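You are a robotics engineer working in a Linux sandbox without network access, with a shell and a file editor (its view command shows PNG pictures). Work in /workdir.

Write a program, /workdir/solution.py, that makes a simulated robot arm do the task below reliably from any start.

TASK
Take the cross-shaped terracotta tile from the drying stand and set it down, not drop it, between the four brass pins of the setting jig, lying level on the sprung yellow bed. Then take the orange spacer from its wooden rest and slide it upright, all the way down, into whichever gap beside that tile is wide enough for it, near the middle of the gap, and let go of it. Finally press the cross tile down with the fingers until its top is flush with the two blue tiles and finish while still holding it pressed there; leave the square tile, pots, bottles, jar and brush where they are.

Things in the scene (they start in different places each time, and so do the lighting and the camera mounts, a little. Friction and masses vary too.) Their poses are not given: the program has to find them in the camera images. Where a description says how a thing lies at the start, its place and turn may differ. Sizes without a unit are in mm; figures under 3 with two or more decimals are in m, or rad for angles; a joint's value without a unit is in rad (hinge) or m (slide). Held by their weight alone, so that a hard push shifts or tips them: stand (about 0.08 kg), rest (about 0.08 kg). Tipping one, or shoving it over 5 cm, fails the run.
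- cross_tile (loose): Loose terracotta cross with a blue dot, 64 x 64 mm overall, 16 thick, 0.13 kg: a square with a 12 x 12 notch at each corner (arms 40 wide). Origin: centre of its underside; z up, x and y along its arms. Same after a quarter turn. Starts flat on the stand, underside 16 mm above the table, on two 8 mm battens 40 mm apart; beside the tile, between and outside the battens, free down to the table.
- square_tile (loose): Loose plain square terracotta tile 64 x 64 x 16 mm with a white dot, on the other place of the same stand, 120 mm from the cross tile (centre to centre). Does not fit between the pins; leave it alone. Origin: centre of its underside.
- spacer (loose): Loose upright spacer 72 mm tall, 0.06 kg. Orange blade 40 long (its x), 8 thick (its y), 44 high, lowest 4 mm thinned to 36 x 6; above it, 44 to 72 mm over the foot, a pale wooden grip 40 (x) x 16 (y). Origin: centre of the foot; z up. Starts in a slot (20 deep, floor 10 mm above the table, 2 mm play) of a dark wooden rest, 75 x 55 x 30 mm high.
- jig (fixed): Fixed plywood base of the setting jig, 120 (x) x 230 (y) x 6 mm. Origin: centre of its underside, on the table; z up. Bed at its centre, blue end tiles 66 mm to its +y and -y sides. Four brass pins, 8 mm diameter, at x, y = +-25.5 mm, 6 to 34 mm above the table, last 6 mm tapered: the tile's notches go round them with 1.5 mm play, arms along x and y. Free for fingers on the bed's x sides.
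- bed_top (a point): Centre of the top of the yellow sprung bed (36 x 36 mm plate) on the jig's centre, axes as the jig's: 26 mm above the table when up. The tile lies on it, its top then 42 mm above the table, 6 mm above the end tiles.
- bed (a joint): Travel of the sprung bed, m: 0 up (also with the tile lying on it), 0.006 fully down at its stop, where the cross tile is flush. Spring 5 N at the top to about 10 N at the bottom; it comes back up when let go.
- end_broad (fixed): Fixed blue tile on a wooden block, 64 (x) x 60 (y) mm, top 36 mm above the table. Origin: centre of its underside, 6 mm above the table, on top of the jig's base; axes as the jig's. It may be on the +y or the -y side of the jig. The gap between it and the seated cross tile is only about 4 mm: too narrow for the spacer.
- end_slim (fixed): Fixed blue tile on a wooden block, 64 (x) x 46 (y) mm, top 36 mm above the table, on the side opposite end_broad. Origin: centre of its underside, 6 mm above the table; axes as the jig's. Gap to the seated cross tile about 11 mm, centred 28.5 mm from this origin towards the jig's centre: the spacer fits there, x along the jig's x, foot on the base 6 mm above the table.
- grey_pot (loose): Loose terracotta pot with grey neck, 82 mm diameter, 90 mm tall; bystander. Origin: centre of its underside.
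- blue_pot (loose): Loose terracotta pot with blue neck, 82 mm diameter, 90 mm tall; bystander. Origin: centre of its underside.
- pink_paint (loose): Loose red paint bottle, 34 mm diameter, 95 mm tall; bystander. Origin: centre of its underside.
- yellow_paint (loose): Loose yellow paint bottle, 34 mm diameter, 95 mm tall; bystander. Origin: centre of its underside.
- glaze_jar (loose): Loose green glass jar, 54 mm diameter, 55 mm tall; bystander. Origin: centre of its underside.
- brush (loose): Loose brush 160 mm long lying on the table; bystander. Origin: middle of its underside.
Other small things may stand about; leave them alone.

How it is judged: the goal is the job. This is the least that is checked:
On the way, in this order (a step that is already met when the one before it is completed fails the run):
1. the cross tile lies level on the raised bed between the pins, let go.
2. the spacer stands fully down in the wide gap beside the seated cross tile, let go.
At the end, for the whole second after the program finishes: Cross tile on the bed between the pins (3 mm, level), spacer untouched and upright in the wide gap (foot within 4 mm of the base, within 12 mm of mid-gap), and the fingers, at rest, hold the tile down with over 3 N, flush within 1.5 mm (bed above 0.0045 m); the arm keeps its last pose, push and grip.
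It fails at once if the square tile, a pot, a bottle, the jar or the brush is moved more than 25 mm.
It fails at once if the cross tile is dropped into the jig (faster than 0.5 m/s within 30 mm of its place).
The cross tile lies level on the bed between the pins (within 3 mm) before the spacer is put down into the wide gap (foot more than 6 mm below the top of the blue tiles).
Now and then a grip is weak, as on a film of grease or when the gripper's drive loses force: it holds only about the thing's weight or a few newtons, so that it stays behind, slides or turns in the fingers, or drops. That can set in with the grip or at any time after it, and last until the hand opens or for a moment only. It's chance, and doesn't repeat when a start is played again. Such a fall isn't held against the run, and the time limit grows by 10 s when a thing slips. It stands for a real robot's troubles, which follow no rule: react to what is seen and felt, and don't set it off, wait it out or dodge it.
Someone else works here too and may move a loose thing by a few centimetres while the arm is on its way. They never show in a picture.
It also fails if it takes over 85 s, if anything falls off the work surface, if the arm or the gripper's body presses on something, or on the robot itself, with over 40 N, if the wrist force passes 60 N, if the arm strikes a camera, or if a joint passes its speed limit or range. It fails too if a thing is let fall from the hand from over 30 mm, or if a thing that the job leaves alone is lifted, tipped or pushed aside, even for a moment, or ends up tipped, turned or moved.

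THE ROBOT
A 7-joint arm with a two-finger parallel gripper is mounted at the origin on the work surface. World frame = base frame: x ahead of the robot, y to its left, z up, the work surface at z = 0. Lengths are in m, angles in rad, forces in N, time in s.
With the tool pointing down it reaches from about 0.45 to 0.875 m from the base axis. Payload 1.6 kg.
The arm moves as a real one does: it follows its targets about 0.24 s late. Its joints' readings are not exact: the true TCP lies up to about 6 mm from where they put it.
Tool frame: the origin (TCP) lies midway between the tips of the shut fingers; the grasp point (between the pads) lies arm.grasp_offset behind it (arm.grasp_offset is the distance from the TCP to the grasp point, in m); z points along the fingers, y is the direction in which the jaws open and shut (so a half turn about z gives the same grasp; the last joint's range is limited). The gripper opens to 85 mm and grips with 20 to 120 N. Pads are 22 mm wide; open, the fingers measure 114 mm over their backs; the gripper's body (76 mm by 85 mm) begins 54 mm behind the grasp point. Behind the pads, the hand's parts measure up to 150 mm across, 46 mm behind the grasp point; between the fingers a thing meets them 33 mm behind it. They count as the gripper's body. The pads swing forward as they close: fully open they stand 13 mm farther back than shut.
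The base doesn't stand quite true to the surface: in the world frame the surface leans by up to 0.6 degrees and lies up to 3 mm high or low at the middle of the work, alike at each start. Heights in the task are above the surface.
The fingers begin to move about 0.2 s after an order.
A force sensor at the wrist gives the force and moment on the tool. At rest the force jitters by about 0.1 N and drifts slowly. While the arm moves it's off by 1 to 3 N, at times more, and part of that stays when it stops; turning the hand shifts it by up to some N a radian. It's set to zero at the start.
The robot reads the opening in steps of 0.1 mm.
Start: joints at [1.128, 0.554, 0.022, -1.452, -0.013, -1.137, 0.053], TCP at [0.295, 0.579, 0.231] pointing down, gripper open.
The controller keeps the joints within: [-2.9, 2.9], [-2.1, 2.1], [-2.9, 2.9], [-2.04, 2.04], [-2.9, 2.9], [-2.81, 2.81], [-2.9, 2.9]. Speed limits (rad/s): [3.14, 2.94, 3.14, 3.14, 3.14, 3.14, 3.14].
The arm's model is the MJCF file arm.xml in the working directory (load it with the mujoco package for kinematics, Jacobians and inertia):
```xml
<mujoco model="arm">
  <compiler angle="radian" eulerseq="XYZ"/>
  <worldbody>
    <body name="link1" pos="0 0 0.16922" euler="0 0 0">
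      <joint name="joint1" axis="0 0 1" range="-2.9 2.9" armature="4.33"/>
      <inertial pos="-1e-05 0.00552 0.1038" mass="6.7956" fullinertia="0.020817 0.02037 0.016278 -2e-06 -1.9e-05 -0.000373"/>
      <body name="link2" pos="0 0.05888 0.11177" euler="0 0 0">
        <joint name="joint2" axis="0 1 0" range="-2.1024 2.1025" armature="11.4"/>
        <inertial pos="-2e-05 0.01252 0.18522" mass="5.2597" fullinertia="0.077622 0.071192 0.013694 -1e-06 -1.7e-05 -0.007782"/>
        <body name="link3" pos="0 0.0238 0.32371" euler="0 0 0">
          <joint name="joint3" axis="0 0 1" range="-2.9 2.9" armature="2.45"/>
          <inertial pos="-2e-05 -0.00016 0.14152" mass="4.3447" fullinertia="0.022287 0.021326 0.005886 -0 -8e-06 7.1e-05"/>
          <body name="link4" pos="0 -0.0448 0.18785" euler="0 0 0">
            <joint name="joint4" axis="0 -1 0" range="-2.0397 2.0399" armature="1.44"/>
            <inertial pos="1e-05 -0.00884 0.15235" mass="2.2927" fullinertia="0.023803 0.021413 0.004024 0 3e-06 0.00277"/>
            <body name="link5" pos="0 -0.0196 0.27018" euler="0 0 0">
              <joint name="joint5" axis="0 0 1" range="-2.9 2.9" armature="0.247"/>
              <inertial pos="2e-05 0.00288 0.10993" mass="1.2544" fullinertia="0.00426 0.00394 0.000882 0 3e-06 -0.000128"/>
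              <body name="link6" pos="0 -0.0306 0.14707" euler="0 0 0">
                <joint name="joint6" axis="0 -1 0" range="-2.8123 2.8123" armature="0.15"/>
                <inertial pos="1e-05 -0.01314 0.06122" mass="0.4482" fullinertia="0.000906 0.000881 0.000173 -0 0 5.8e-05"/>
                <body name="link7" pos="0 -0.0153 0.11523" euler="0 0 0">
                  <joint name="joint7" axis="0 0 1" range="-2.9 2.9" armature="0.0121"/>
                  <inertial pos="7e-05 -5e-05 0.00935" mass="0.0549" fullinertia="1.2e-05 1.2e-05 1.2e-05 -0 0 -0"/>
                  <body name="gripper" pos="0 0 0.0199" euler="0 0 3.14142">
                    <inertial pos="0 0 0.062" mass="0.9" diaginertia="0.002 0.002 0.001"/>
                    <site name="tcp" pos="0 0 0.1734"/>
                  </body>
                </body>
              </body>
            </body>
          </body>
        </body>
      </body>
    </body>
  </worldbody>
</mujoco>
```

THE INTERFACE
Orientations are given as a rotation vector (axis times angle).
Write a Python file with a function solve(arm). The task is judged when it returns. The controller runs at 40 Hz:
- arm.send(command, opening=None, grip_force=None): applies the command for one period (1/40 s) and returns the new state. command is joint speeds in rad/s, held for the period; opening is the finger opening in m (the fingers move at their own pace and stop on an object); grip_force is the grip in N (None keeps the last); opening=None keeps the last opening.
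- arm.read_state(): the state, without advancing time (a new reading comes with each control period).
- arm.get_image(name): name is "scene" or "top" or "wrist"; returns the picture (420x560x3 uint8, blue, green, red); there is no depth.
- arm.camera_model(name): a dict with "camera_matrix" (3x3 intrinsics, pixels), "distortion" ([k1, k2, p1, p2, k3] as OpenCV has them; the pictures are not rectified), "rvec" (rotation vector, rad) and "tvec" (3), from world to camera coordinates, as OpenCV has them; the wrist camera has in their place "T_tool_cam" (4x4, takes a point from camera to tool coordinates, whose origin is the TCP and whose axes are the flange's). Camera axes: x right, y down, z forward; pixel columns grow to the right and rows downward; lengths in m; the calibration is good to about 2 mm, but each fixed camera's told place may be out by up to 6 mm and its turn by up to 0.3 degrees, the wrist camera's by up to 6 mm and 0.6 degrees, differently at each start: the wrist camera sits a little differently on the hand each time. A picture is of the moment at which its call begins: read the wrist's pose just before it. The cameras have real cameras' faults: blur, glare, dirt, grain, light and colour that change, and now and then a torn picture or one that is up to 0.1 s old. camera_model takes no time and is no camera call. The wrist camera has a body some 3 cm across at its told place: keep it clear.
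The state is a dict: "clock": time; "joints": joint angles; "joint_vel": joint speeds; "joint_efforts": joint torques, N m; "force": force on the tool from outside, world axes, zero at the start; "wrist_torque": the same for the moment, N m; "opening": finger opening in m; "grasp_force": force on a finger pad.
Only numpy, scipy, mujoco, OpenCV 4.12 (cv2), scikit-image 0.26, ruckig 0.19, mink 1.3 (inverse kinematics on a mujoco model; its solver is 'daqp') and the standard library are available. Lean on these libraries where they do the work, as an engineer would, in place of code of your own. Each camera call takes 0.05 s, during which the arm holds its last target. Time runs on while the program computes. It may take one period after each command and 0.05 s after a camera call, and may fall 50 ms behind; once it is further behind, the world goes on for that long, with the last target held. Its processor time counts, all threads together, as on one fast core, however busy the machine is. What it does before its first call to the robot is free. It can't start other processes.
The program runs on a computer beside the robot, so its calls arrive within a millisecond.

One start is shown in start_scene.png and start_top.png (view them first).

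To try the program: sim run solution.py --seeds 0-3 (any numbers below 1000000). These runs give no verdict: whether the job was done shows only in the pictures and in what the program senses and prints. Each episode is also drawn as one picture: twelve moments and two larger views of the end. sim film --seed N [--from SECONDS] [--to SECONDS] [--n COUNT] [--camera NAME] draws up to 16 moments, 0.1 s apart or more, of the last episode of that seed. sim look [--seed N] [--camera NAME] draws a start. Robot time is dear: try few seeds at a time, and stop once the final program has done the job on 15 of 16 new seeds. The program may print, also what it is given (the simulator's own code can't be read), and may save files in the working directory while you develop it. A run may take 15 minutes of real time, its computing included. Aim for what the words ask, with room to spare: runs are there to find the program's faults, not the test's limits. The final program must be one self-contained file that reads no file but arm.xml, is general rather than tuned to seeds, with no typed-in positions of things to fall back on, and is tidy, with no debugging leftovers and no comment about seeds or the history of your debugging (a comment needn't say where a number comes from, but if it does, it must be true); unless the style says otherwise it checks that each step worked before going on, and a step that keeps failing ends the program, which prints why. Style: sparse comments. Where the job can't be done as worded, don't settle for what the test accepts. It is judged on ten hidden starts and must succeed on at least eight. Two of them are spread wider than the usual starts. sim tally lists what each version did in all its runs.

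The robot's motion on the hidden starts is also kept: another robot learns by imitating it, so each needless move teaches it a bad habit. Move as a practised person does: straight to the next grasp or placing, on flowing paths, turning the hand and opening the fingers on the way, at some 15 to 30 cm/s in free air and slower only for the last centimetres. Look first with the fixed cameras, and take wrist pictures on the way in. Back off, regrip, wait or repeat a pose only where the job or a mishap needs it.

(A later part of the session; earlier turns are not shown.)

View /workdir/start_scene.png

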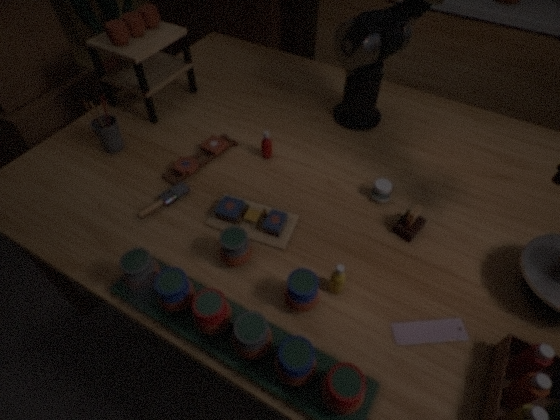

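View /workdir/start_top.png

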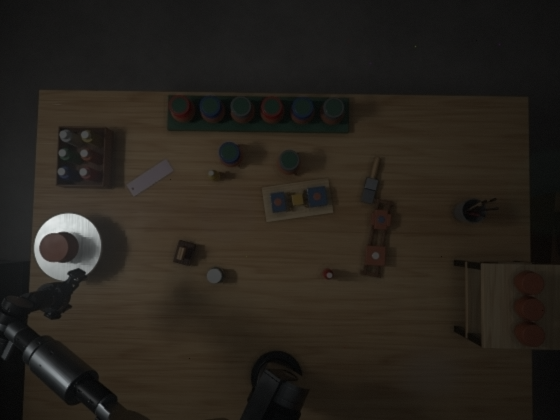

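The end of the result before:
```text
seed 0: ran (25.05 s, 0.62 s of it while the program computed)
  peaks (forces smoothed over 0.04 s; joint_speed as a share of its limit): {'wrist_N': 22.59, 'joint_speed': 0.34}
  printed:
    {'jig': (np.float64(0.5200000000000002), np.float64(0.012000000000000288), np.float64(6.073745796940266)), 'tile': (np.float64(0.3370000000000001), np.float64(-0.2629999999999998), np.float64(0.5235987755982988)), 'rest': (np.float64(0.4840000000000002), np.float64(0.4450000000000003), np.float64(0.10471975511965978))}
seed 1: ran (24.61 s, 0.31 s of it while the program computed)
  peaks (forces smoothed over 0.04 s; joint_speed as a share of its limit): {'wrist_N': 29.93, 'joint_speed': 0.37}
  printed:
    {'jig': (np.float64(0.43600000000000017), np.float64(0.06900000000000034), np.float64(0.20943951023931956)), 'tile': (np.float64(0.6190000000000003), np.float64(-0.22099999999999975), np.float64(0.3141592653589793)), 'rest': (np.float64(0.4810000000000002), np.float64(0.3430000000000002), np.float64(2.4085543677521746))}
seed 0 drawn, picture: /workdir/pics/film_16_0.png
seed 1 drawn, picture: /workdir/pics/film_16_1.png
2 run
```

```bash
cd /workdir; cat > dev/v3.py <<'E'
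import pickle,glob,cv2,numpy as np
np.set_printoptions(precision=2,suppress=True,linewidth=200)
exec(open('dev/explore.py').read().split('def solve')[0].replace("exec(src)",""))
for j,f in enumerate(sorted(glob.glob('data/ex_*.pkl'))):
    d=pickle.load(open(f,'rb'));P=d['pics'];print([(i,p[0]) for i,p in enumerate(P)])
    sel=[5,6,9,13,17,19,22,26,29,30,33,37,40,43,46,47]
    L=[P[min(i,len(P)-1)][2] for i in sel]
    cv2.imwrite('pics/ex%d.png'%j,np.vstack([np.hstack(L[i:i+4]) for i in range(0,16,4)]))
    log=d['log']
    for i,(t,q,s) in enumerate(log):
        if (t in('press','hold') and i%3==0 and i>len(log)-110) or (t in('close','wait','tile','totile') and i%6==0 and j==0):
            print(t,round(s['clock'],3),fk(q)[0]*1e3,(fk(s['joints'])[0]-fk(q)[0])*1e3,s['force'],round(s['opening']*1e3,1))
E
python dev/v3.py
```

View /workdir/pics/ex0.png

View /workdir/pics/film_16_1.png

```text
[(0, 'totile'), (1, 'totile'), (2, 'totile'), (3, 'totile'), (4, 'totile'), (5, 'totile'), (6, 'totile'), (7, 'tile'), (8, 'tile'), (9, 'tile'), (10, 'tile'), (11, 'tile'), (12, 'tile'), (13, 'tile0'), (14, 'torest'), (15, 'torest'), (16, 'torest'), (17, 'torest'), (18, 'torest'), (19, 'torest'), (20, 'rest'), (21, 'rest'), (22, 'rest'), (23, 'rest'), (24, 'rest'), (25, 'rest'), (26, 'rest0'), (27, 'tojig'), (28, 'tojig'), (29, 'tojig'), (30, 'tojig'), (31, 'jig'), (32, 'jig'), (33, 'jig'), (34, 'jig'), (35, 'jig'), (36, 'jig'), (37, 'jig0'), (38, 'close'), (39, 'close'), (40, 'close'), (41, 'close'), (42, 'close'), (43, 'close'), (44, 'close'), (45, 'close'), (46, 'shut'), (47, 'pressed')]
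totile 0.642 [294.56 578.88 230.87] [ 0.   -0.01 -0.  ] [-0.09  0.02  0.15] 85.4
totile 0.792 [295.62 578.05 230.78] [-1.06  0.83  0.18] [-0.02  0.16 -0.12] 85.4
totile 0.942 [300.9  573.88 230.31] [-6.17  5.31  1.  ] [-0.38 -0.34 -0.07] 85.4
totile 1.092 [312.79 564.12 229.24] [-14.52  12.4    1.76] [-0.47  0.39  0.03] 85.4
totile 1.292 [332.4  546.93 227.41] [-21.37  19.28   2.45] [-0.96 -0.23  0.02] 85.4
totile 1.442 [359.41 520.71 224.75] [-34.47  33.53   3.68] [-0.41 -0.53 -0.29] 85.4
totile 1.592 [392.13 484.18 221.24] [-43.95  48.46   4.97] [-0.72  1.58  0.67] 85.4
totile 1.792 [427.68 436.62 216.91] [-39.38  52.95   5.22] [-0.66  0.18 -0.79] 85.4
totile 1.942 [462.35 378.15 211.85] [-46.93  77.02   7.04] [ 1.71  0.67 -0.47] 85.4
totile 2.092 [492.23 310.08 206.19] [-44.52  95.73   8.24] [ 0.6   0.83 -0.13] 85.4
totile 2.292 [513.81 234.93 200.08] [-24.88  85.75   7.25] [2.39 0.86 0.73] 85.4
totile 2.442 [524.64 156.24 193.68] [-15.91 103.4    8.86] [ 0.91  1.99 -1.52] 85.4
totile 2.592 [523.8   78.08 187.19] [ -2.06 114.64  10.03] [-0.26 -0.28  0.26] 85.4
totile 2.742 [512.01   4.38 180.79] [ 14.49 112.26  11.05] [ 2.54  1.87 -2.54] 85.4
totile 2.942 [491.39 -61.61 174.68] [25.5  84.55  9.3 ] [ 2.84  0.13 -0.38] 85.4
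totile 3.092 [ 465.   -117.81  169.02] [37.49 84.89  9.66] [2.29 2.26 0.78] 85.4
totile 3.242 [ 436.23 -163.36  163.96] [43.59 72.89  9.15] [ 2.67 -1.68  0.57] 85.4
totile 3.442 [ 408.22 -198.53  159.64] [35.24 44.15  6.67] [ 1.07 -1.87  1.08] 85.4
totile 3.592 [ 383.51 -224.31  156.12] [37.28 39.28  6.49] [ 1.54 -0.24 -0.05] 85.4
totile 3.742 [ 363.76 -242.13  153.46] [33.04 29.94  5.68] [ 1.63 -1.83 -0.28] 85.4
totile 3.942 [ 349.77 -253.48  151.63] [19.09 14.55  3.66] [ 1.29 -0.49 -1.27] 85.4
totile 4.092 [ 341.41 -259.79  150.56] [14.11  9.68  2.9 ] [ 2.18 -1.43  0.17] 85.4
totile 4.242 [ 337.74 -262.47  150.09] [8.88 5.66 1.76] [ 2.26 -1.55  0.53] 85.4
totile 4.392 [ 337. -263.  150.] [3.97 2.1  0.84] [ 1.55 -0.8  -0.31] 85.4
tile 4.592 [ 337.   -263.    149.14] [1.36 0.23 1.27] [ 2.38 -1.   -0.26] 85.4
tile 4.792 [ 337.   -263.    142.55] [ 0.89 -0.09  6.55] [ 1.98 -1.23 -0.1 ] 85.4
tile 4.992 [ 337.   -263.    128.25] [ 0.96 -0.23 14.12] [ 2.9  -1.25  0.39] 85.4
tile 5.142 [ 337.   -263.    108.51] [ 0.68 -0.24 23.78] [ 0.72 -1.67 -1.35] 85.4
tile 5.342 [ 337.   -263.     87.92] [ 0.48 -0.18 24.68] [ 2.01 -1.04  0.23] 85.4
tile 5.542 [ 337.  -263.    71.4] [ 0.51 -0.16 19.74] [ 2.06 -0.94  0.44] 85.4
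tile 5.742 [ 337.   -263.     62.22] [ 0.26 -0.27 11.5 ] [ 2.64 -1.52  0.73] 85.4
tile 5.892 [ 337.   -263.     60.01] [ 0.14 -0.34  5.49] [ 2.06 -1.68  0.36] 85.4
wait 6.092 [ 337. -263.   60.] [ 0.57 -0.33  1.42] [ 2.29 -0.85 -0.18] 85.4
wait 6.242 [ 337. -263.   60.] [ 0.75 -0.31  0.75] [ 1.94 -0.73 -0.19] 85.4
wait 6.392 [ 337. -263.   60.] [ 0.72 -0.31  0.47] [ 2.19 -1.12 -0.01] 85.4
wait 12.142 [484. 445.  90.] [0.16 0.54 3.13] [ 3.38 -2.6  -0.35] 85.4
wait 12.292 [484. 445.  90.] [0.21 0.64 1.26] [ 2.9  -2.35 -0.07] 85.4
wait 12.442 [484. 445.  90.] [0.23 0.69 0.75] [ 2.76 -2.08  0.17] 85.4
wait 12.592 [484. 445.  90.] [0.21 0.64 0.46] [ 2.89 -2.2  -0.01] 85.4
wait 17.192 [520.  12.  50.] [0.54 0.19 3.11] [ 3.51 -4.01 -0.11] 85.4
wait 17.342 [520.  12.  50.] [0.69 0.3  1.21] [ 3.48 -3.97 -0.2 ] 85.4
wait 17.492 [520.  12.  50.] [0.75 0.35 0.69] [ 3.39 -4.09 -0.16] 85.4
wait 17.642 [520.  12.  50.] [0.68 0.3  0.41] [ 3.47 -4.03 -0.25] 85.4
close 17.892 [520.  12.  50.] [0.61 0.24 0.19] [ 3.19 -3.74 -0.14] 85.4
close 18.142 [520.  12.  50.] [0.59 0.22 0.15] [ 3.28 -4.09  0.1 ] 55.3
close 18.392 [520.  12.  50.] [0.58 0.22 0.14] [ 3.27 -4.13 -0.13] 16.2
close 18.642 [520.  12.  50.] [0.58 0.21 0.14] [ 3.06 -4.11  0.07] 0.0
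wait 18.842 [520.  12.  50.] [0.58 0.21 0.13] [ 3.15 -4.02 -0.36] 0.0
wait 18.992 [520.  12.  50.] [0.57 0.21 0.13] [ 3.23 -4.08 -0.13] 0.0
wait 19.142 [520.  12.  50.] [0.58 0.22 0.14] [ 3.11 -4.05 -0.23] 0.0
press 20.992 [520.    12.    27.38] [0.61 0.08 1.33] [ 3.38 -3.9   0.06] 0.0
press 21.067 [520.  12.  27.] [0.61 0.08 1.33] [ 3.5  -3.87  0.1 ] 0.0
press 21.142 [520.    12.    26.62] [0.61 0.08 1.33] [ 3.32 -3.59  0.27] 0.0
press 21.217 [520.    12.    26.25] [0.6  0.08 1.33] [ 3.84 -3.99  0.38] 0.0
press 21.292 [520.    12.    25.87] [0.61 0.08 1.33] [ 3.57 -3.48  0.02] 0.0
press 21.367 [520.   12.   25.5] [0.6  0.09 1.32] [ 3.3  -3.63  0.27] 0.0
press 21.442 [520.    12.    25.13] [0.61 0.08 1.33] [ 3.26 -3.59  0.45] 0.0
press 21.517 [520.    12.    24.75] [0.6  0.08 1.33] [ 3.27 -3.73  0.3 ] 0.0
press 21.592 [520.    12.    24.37] [0.61 0.09 1.4 ] [ 3.16 -3.39  4.15] 0.0
press 21.667 [520.  12.  24.] [0.62 0.09 1.55] [ 2.74 -3.21  4.37] 0.0
press 21.742 [520.    12.    23.62] [0.61 0.1  1.62] [ 2.5  -3.66  4.78] 0.0
press 21.817 [520.    12.    23.25] [0.61 0.1  1.59] [ 2.6  -3.24  5.19] 0.0
press 21.892 [520.    12.    22.87] [0.61 0.11 1.55] [ 2.43 -3.36  5.34] 0.0
press 21.967 [520.   12.   22.5] [0.61 0.11 1.53] [ 2.42 -3.22  5.99] 0.0
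press 22.042 [520.    12.    22.12] [0.62 0.11 1.55] [ 2.29 -3.29  6.22] 0.0
press 22.117 [520.    12.    21.75] [0.61 0.12 1.57] [ 2.49 -3.51  6.43] 0.0
press 22.192 [520.    12.    21.38] [0.61 0.12 1.59] [ 2.37 -3.16  6.53] 0.0
press 22.267 [520.  12.  21.] [0.61 0.12 1.6 ] [ 2.2  -3.21  7.19] 0.0
press 22.342 [520.    12.    20.62] [0.61 0.13 1.62] [ 2.35 -3.12  7.15] 0.0
press 22.417 [520.    12.    20.25] [0.61 0.13 1.65] [ 2.   -3.07  7.52] 0.0
press 22.492 [520.    12.    19.87] [0.61 0.12 1.71] [ 1.96 -2.98  7.68] 0.0
press 22.567 [520.   12.   19.5] [0.6  0.13 1.75] [ 1.92 -3.07  8.2 ] 0.0
press 22.642 [520.    12.    19.12] [0.61 0.13 1.78] [ 1.56 -3.13  8.31] 0.0
press 22.717 [520.    12.    18.75] [0.61 0.14 1.81] [ 1.68 -3.14  8.64] 0.0
press 22.792 [520.    12.    18.37] [0.61 0.14 1.84] [ 1.62 -2.98  8.61] 0.0
press 22.867 [520.  12.  18.] [0.61 0.13 1.86] [ 2.29 -2.37  9.11] 0.0
hold 22.942 [520.    12.    17.87] [0.62 0.1  1.87] [-0.26  0.02 16.47] 0.0
hold 23.017 [520.    12.    17.87] [0.62 0.09 1.85] [-0.85 -0.04 18.91] 0.0
hold 23.092 [520.    12.    17.87] [0.62 0.09 1.84] [-0.99  0.17 20.22] 0.0
hold 23.167 [520.    12.    17.87] [0.62 0.09 1.83] [-1.27  0.29 20.93] 0.0
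hold 23.242 [520.    12.    17.87] [0.63 0.09 1.83] [-1.5   0.12 21.39] 0.0
hold 23.317 [520.    12.    17.87] [0.63 0.09 1.83] [-1.48  0.41 21.57] 0.0
hold 23.392 [520.    12.    17.87] [0.63 0.09 1.83] [-1.63  0.41 21.42] 0.0
hold 23.467 [520.    12.    17.87] [0.63 0.09 1.83] [-1.59  0.23 21.61] 0.0
hold 23.542 [520.    12.    17.87] [0.63 0.09 1.82] [-1.65  0.45 21.88] 0.0
hold 23.617 [520.    12.    17.87] [0.63 0.09 1.82] [-1.71  0.37 21.66] 0.0
[(0, 'totile'), (1, 'totile'), (2, 'totile'), (3, 'totile'), (4, 'totile'), (5, 'totile'), (6, 'totile'), (7, 'tile'), (8, 'tile'), (9, 'tile'), (10, 'tile'), (11, 'tile'), (12, 'tile'), (13, 'tile0'), (14, 'torest'), (15, 'torest'), (16, 'torest'), (17, 'torest'), (18, 'torest'), (19, 'torest'), (20, 'rest'), (21, 'rest'), (22, 'rest'), (23, 'rest'), (24, 'rest'), (25, 'rest'), (26, 'rest0'), (27, 'tojig'), (28, 'tojig'), (29, 'tojig'), (30, 'tojig'), (31, 'jig'), (32, 'jig'), (33, 'jig'), (34, 'jig'), (35, 'jig'), (36, 'jig'), (37, 'jig0'), (38, 'close'), (39, 'close'), (40, 'close'), (41, 'close'), (42, 'close'), (43, 'close'), (44, 'close'), (45, 'close'), (46, 'shut'), (47, 'pressed')]
press 20.533 [436.    69.    28.12] [0.63 0.14 1.31] [-2.34 -0.45  0.06] 0.0
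press 20.608 [436.    69.    27.75] [0.62 0.13 1.3 ] [-2.5  -0.78 -0.05] 0.0
press 20.683 [436.    69.    27.37] [0.63 0.13 1.3 ] [-2.36 -0.66  0.34] 0.0
press 20.758 [436.  69.  27.] [0.63 0.13 1.3 ] [-2.48 -0.66  0.27] 0.0
press 20.833 [436.    69.    26.62] [0.63 0.13 1.3 ] [-2.43 -0.98  0.27] 0.0
press 20.908 [436.    69.    26.25] [0.63 0.13 1.3 ] [-2.64 -0.92 -0.07] 0.0
press 20.983 [436.    69.    25.88] [0.63 0.13 1.3 ] [-2.39 -0.59  0.16] 0.0
press 21.058 [436.   69.   25.5] [0.63 0.13 1.3 ] [-2.46 -0.6   0.26] 0.0
press 21.133 [436.    69.    25.13] [0.63 0.14 1.3 ] [-2.41 -0.42  0.08] 0.0
press 21.208 [436.    69.    24.75] [0.63 0.14 1.36] [-2.86 -0.25  4.44] 0.0
press 21.283 [436.    69.    24.37] [0.64 0.15 1.44] [-3.02 -0.65  4.54] 0.0
press 21.358 [436.  69.  24.] [0.63 0.16 1.45] [-3.2  -0.57  4.8 ] 0.0
press 21.433 [436.    69.    23.62] [0.63 0.16 1.42] [-3.06 -0.7   5.53] 0.0
press 21.508 [436.    69.    23.25] [0.62 0.16 1.41] [-3.21 -0.74  5.43] 0.0
press 21.583 [436.    69.    22.88] [0.63 0.17 1.42] [-3.09 -0.77  5.95] 0.0
press 21.658 [436.   69.   22.5] [0.63 0.17 1.43] [-3.25 -0.65  6.35] 0.0
press 21.733 [436.    69.    22.12] [0.63 0.17 1.44] [-3.34 -1.14  6.94] 0.0
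press 21.808 [436.    69.    21.75] [0.62 0.18 1.44] [-3.21 -0.65  7.17] 0.0
press 21.883 [436.    69.    21.37] [0.62 0.17 1.45] [-3.32 -0.51  7.19] 0.0
press 21.958 [436.  69.  21.] [0.62 0.18 1.47] [-3.43 -0.57  7.35] 0.0
press 22.033 [436.    69.    20.62] [0.62 0.18 1.48] [-3.45 -0.41  7.45] 0.0
press 22.108 [436.    69.    20.25] [0.61 0.19 1.49] [-3.31 -0.35  7.84] 0.0
press 22.183 [436.    69.    19.87] [0.62 0.19 1.5 ] [-3.48 -0.37  8.33] 0.0
press 22.258 [436.   69.   19.5] [0.62 0.19 1.51] [-3.18 -0.36  8.58] 0.0
press 22.333 [436.    69.    19.13] [0.62 0.2  1.52] [-3.61 -0.63  9.14] 0.0
press 22.408 [436.    69.    18.75] [0.61 0.2  1.53] [-3.68 -0.58  9.08] 0.0
hold 22.483 [436.   69.   18.5] [0.62 0.18 1.56] [-4.8  0.6 22.2] 0.0
hold 22.558 [436.   69.   18.5] [0.64 0.18 1.54] [-6.34  0.54 24.61] 0.0
hold 22.633 [436.   69.   18.5] [0.64 0.18 1.51] [-7.1   0.93 27.14] 0.0
hold 22.708 [436.   69.   18.5] [0.64 0.17 1.49] [-7.27  1.27 28.31] 0.0
hold 22.783 [436.   69.   18.5] [0.64 0.17 1.49] [-7.56  1.3  29.18] 0.0
hold 22.858 [436.   69.   18.5] [0.64 0.17 1.48] [-7.55  1.43 29.55] 0.0
hold 22.933 [436.   69.   18.5] [0.65 0.17 1.48] [-7.52  1.31 29.35] 0.0
hold 23.008 [436.   69.   18.5] [0.65 0.17 1.49] [-7.56  1.29 29.57] 0.0
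hold 23.083 [436.   69.   18.5] [0.64 0.17 1.48] [-7.58  1.37 29.54] 0.0
hold 23.158 [436.   69.   18.5] [0.65 0.17 1.48] [-7.56  1.13 29.73] 0.0
```

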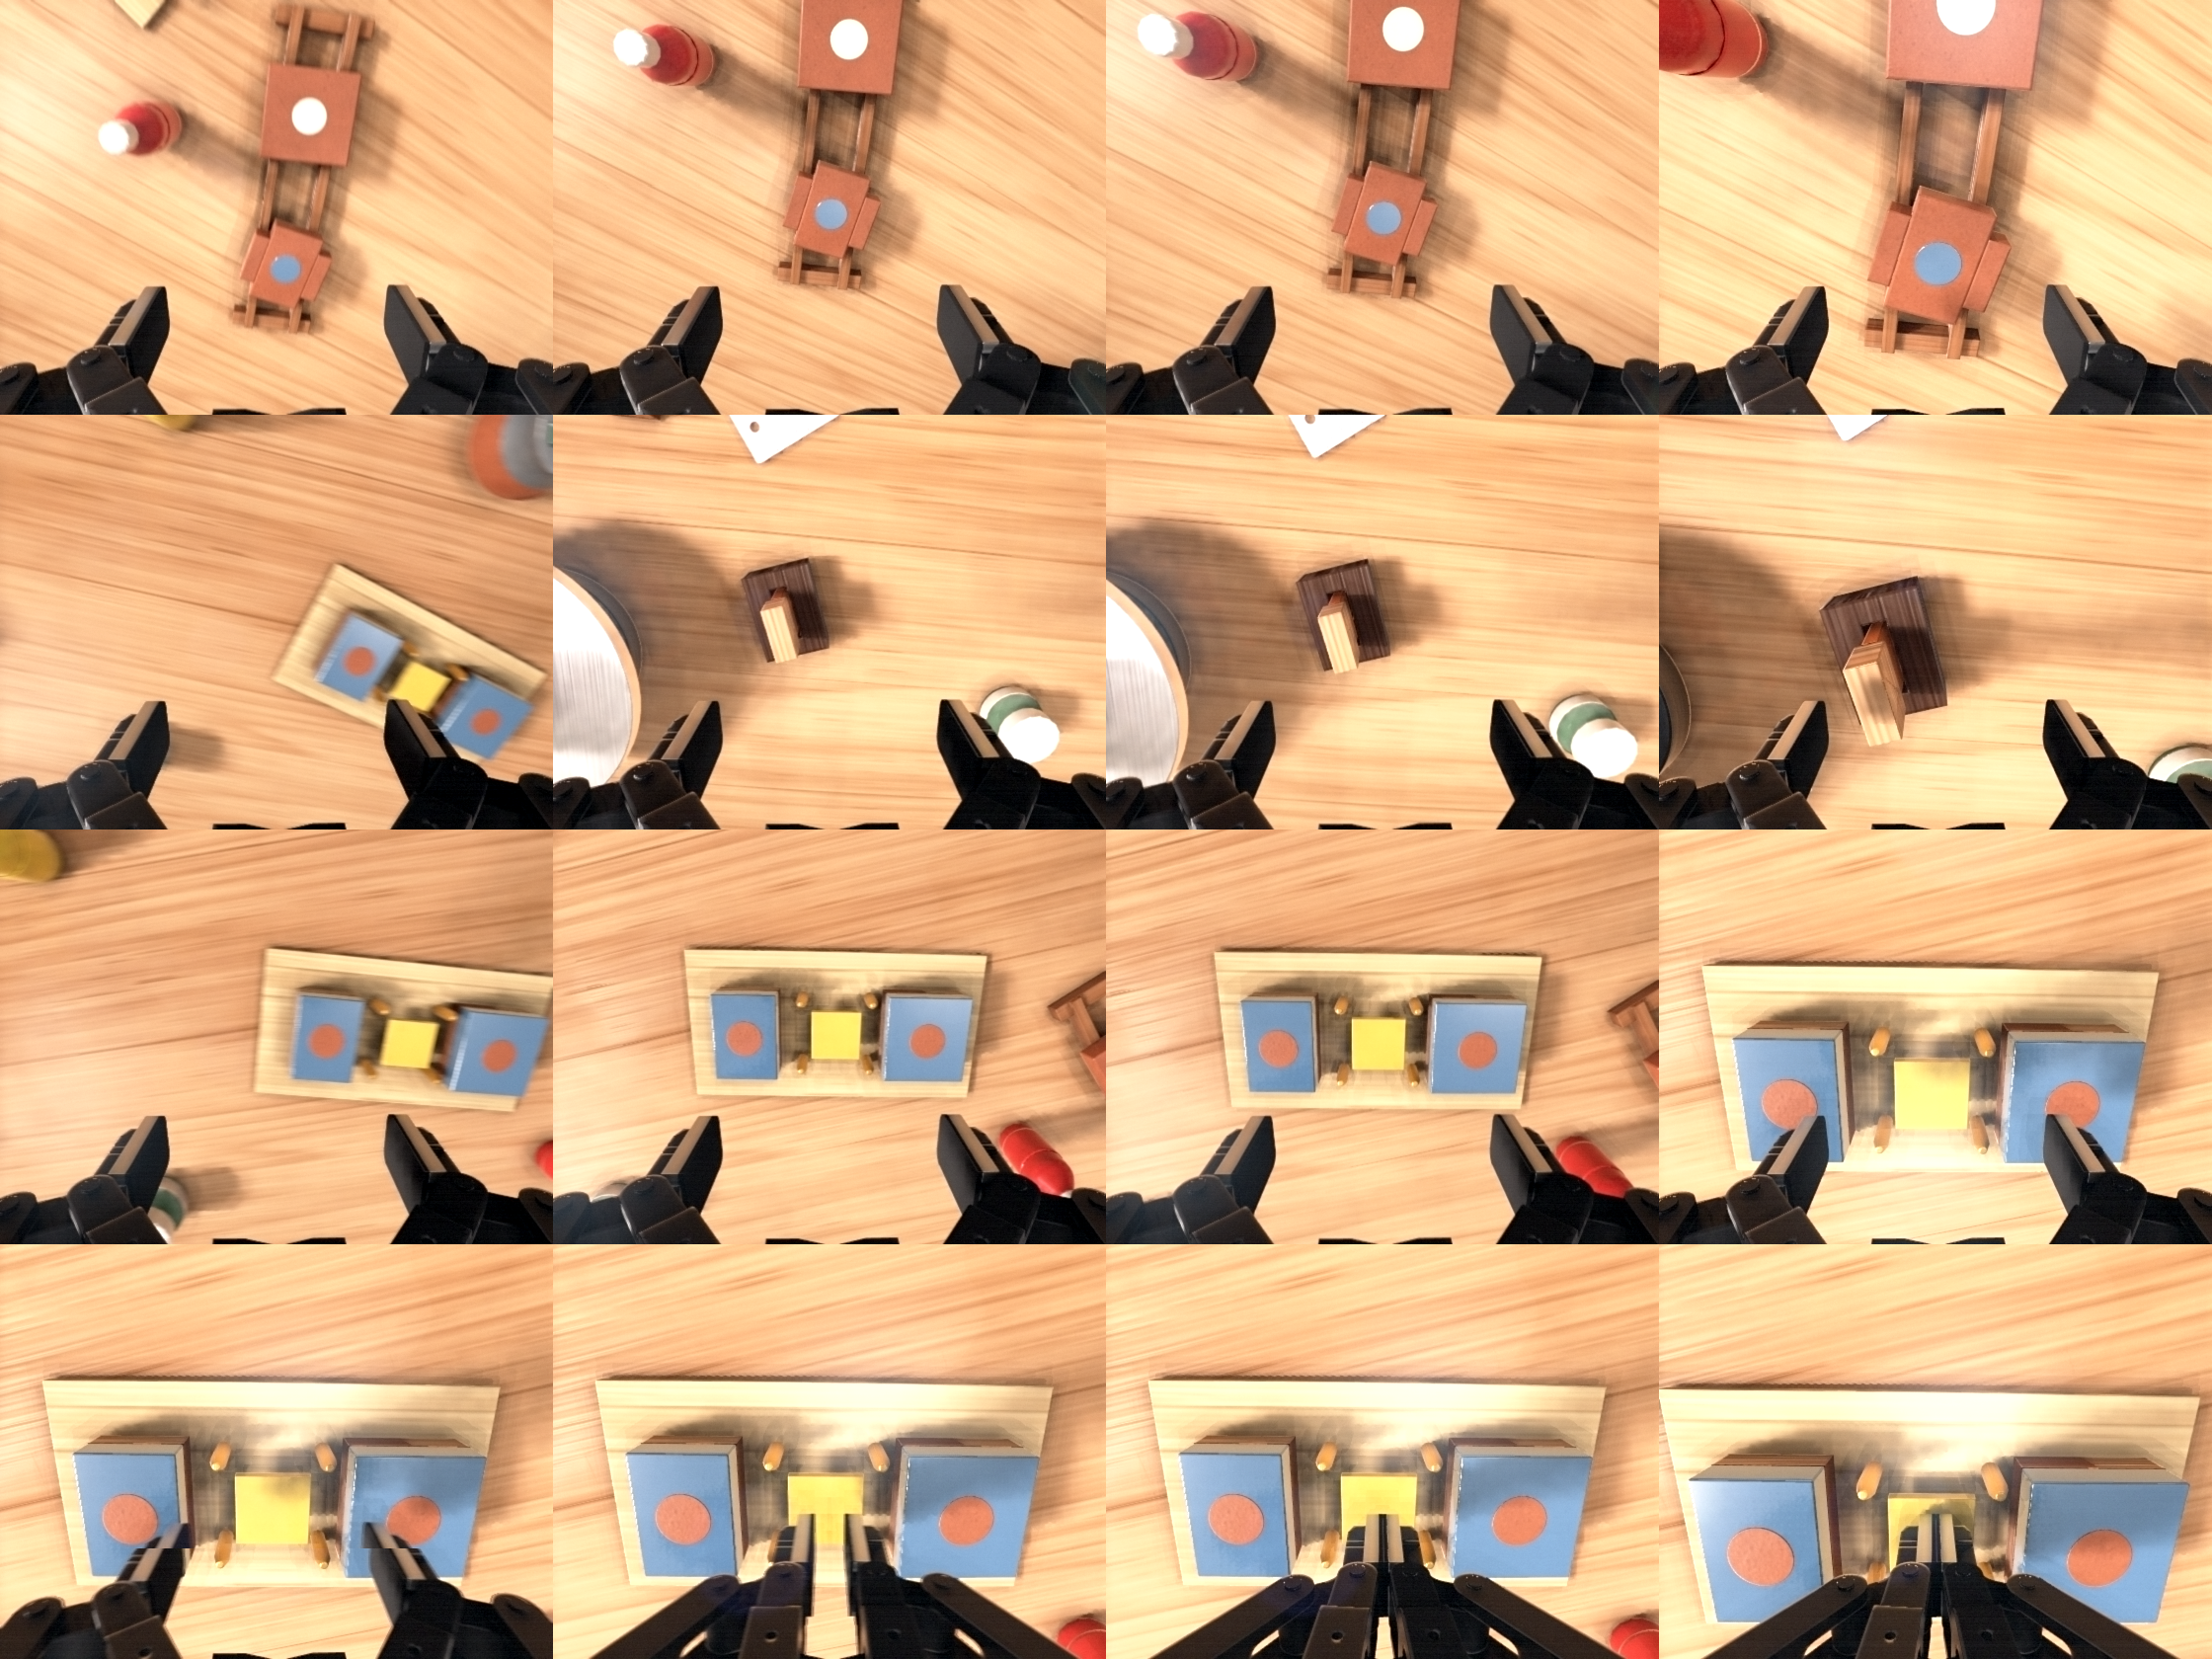

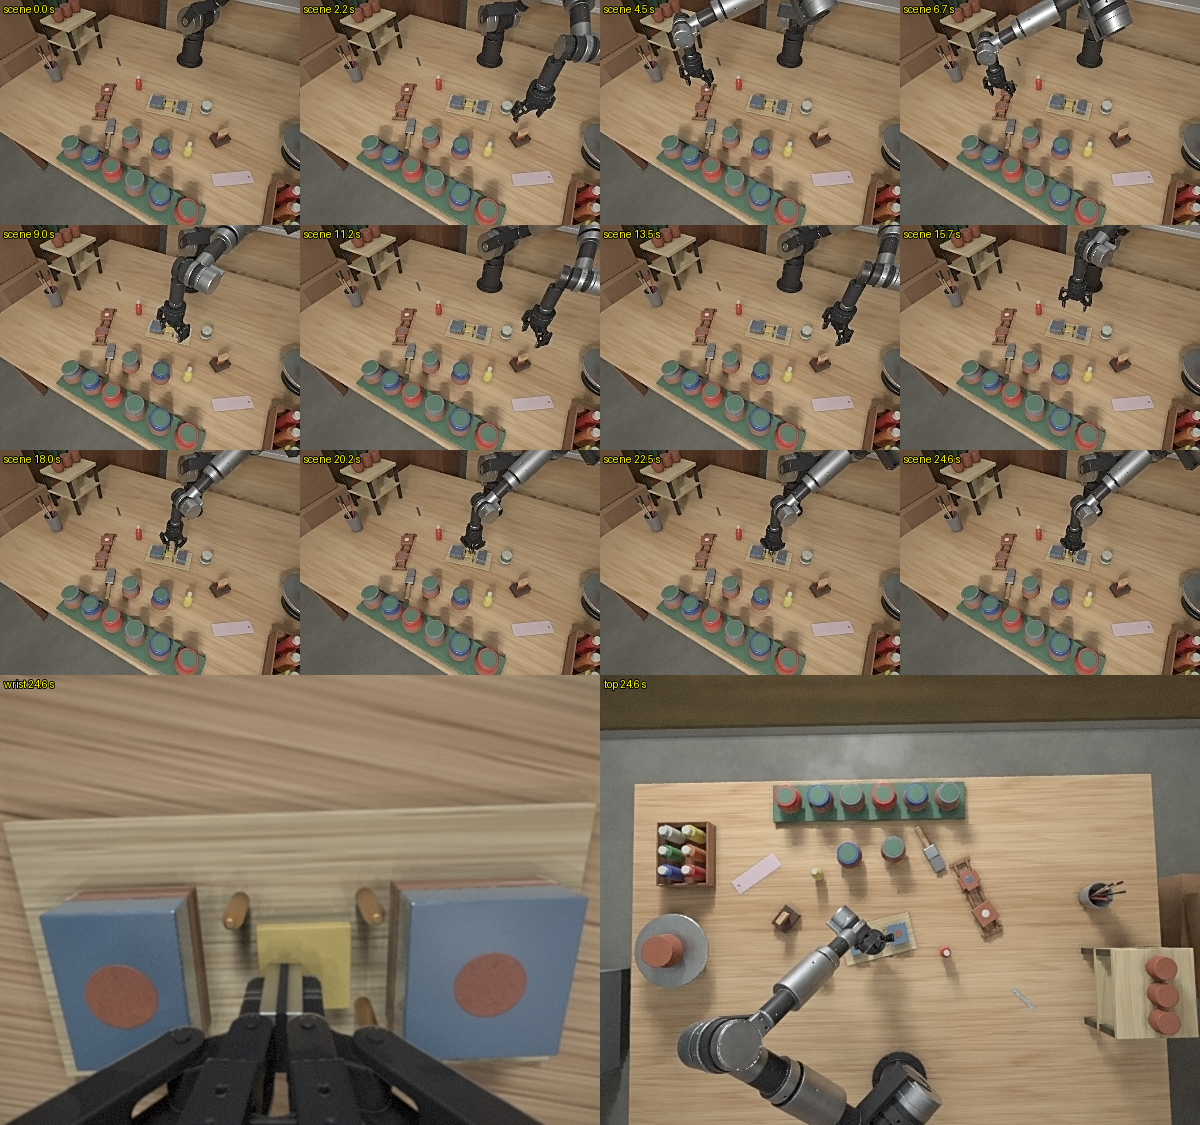

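```bash
cd /workdir; cat > dev/v4.py <<'E'
import pickle,glob,cv2,numpy as np
from scipy.optimize import least_squares
from scipy.signal import lfilter
np.set_printoptions(precision=3,suppress=True,linewidth=200)
f=sorted(glob.glob('data/ex_*.pkl'))
d=pickle.load(open(f[0],'rb'));log=d['log']
t=np.array([s['clock'] for _,q,s in log]);Q=np.array([q for _,q,s in log]);A=np.array([s['joints'] for _,q,s in log]);V=np.array([s['joint_vel'] for _,q,s in log])
tt=np.arange(0,t[-1],.001)
for j in (0,1,3,6):
    kt=np.ravel(np.c_[t-.025,t-1e-6]);kq=np.ravel(np.c_[np.r_[Q[0,j],Q[:-1,j]],Q[:,j]])
    def res(p):
        u=np.interp(tt-p[0],kt,kq)-Q[0,j]
        for T in p[1:]: a=np.exp(-.001/T);u=lfilter([1-a],[1,-a],u)
        return (np.interp(t,tt,u)+Q[0,j]-A[:,j])[:600]
    r=least_squares(res,[.05,.1,.05],bounds=(.001,1));print(j,r.x,np.std(r.fun))
print(np.c_[t,V[:,0],np.r_[0,np.diff(A[:,0])/np.diff(t)],np.r_[0,np.diff(Q[:,0])*40]][55:85])
W=[]
for i in (0,1,2,6,8,10):
    c=pickle.load(open(sorted(glob.glob('data/cap_*.pkl'))[i],'rb'));im=np.median(c['wrist'],0);im=(255*(im/im.max())**.6).astype(np.uint8)
    W.append(cv2.resize(np.hstack([im[255:420,70:200],im[255:420,360:490]]),None,fx=3,fy=3,interpolation=cv2.INTER_CUBIC))
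cv2.imwrite('pics/f.png',np.vstack([np.hstack(W[i:i+2]) for i in(0,2,4)]))
d2=pickle.load(open(f[1],'rb'))
Z=[cv2.resize(x['pics'][i][2][110:380,150:410],None,fx=2.5,fy=2.5,interpolation=cv2.INTER_CUBIC) for x in(d,d2) for i in (13,26,37)]
cv2.imwrite('pics/z.png',np.vstack([np.hstack(Z[:3]),np.hstack(Z[3:])]))
E
python dev/v4.py
```

View /workdir/pics/f.png

View /workdir/pics/z.png

```text
0 [0.07  0.084 0.072] 0.0007300280567653063
1 [0.107 0.103 0.018] 0.0010139369465598344
3 [0.077 0.115 0.036] 0.0005029228595955616
6 [0.043 0.108 0.077] 0.0001983705024922267
[[ 2.117 -0.455 -0.447 -0.529]
 [ 2.142 -0.464 -0.459 -0.534]
 [ 2.167 -0.474 -0.469 -0.539]
 [ 2.192 -0.485 -0.479 -0.543]
 [ 2.217 -0.492 -0.488 -0.547]
 [ 2.292 -0.506 -0.503 -0.551]
 [ 2.317 -0.484 -0.499 -0.554]
 [ 2.342 -0.447 -0.466 -0.557]
 [ 2.367 -0.423 -0.434 -0.559]
 [ 2.392 -0.413 -0.417 -0.561]
 [ 2.417 -0.416 -0.415 -0.563]
 [ 2.442 -0.426 -0.423 -0.564]
 [ 2.467 -0.445 -0.436 -0.564]
 [ 2.492 -0.463 -0.454 -0.565]
 [ 2.517 -0.481 -0.471 -0.565]
 [ 2.542 -0.497 -0.488 -0.564]
 [ 2.567 -0.509 -0.503 -0.563]
 [ 2.592 -0.52  -0.516 -0.562]
 [ 2.617 -0.532 -0.527 -0.56 ]
 [ 2.642 -0.537 -0.535 -0.558]
 [ 2.667 -0.543 -0.541 -0.556]
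 [ 2.692 -0.548 -0.546 -0.553]
 [ 2.717 -0.552 -0.549 -0.55 ]
 [ 2.742 -0.553 -0.552 -0.546]
 [ 2.767 -0.554 -0.554 -0.542]
 [ 2.842 -0.546 -0.553 -0.538]
 [ 2.867 -0.516 -0.533 -0.533]
 [ 2.892 -0.472 -0.493 -0.528]
 [ 2.917 -0.442 -0.456 -0.523]
 [ 2.942 -0.428 -0.434 -0.517]]
```

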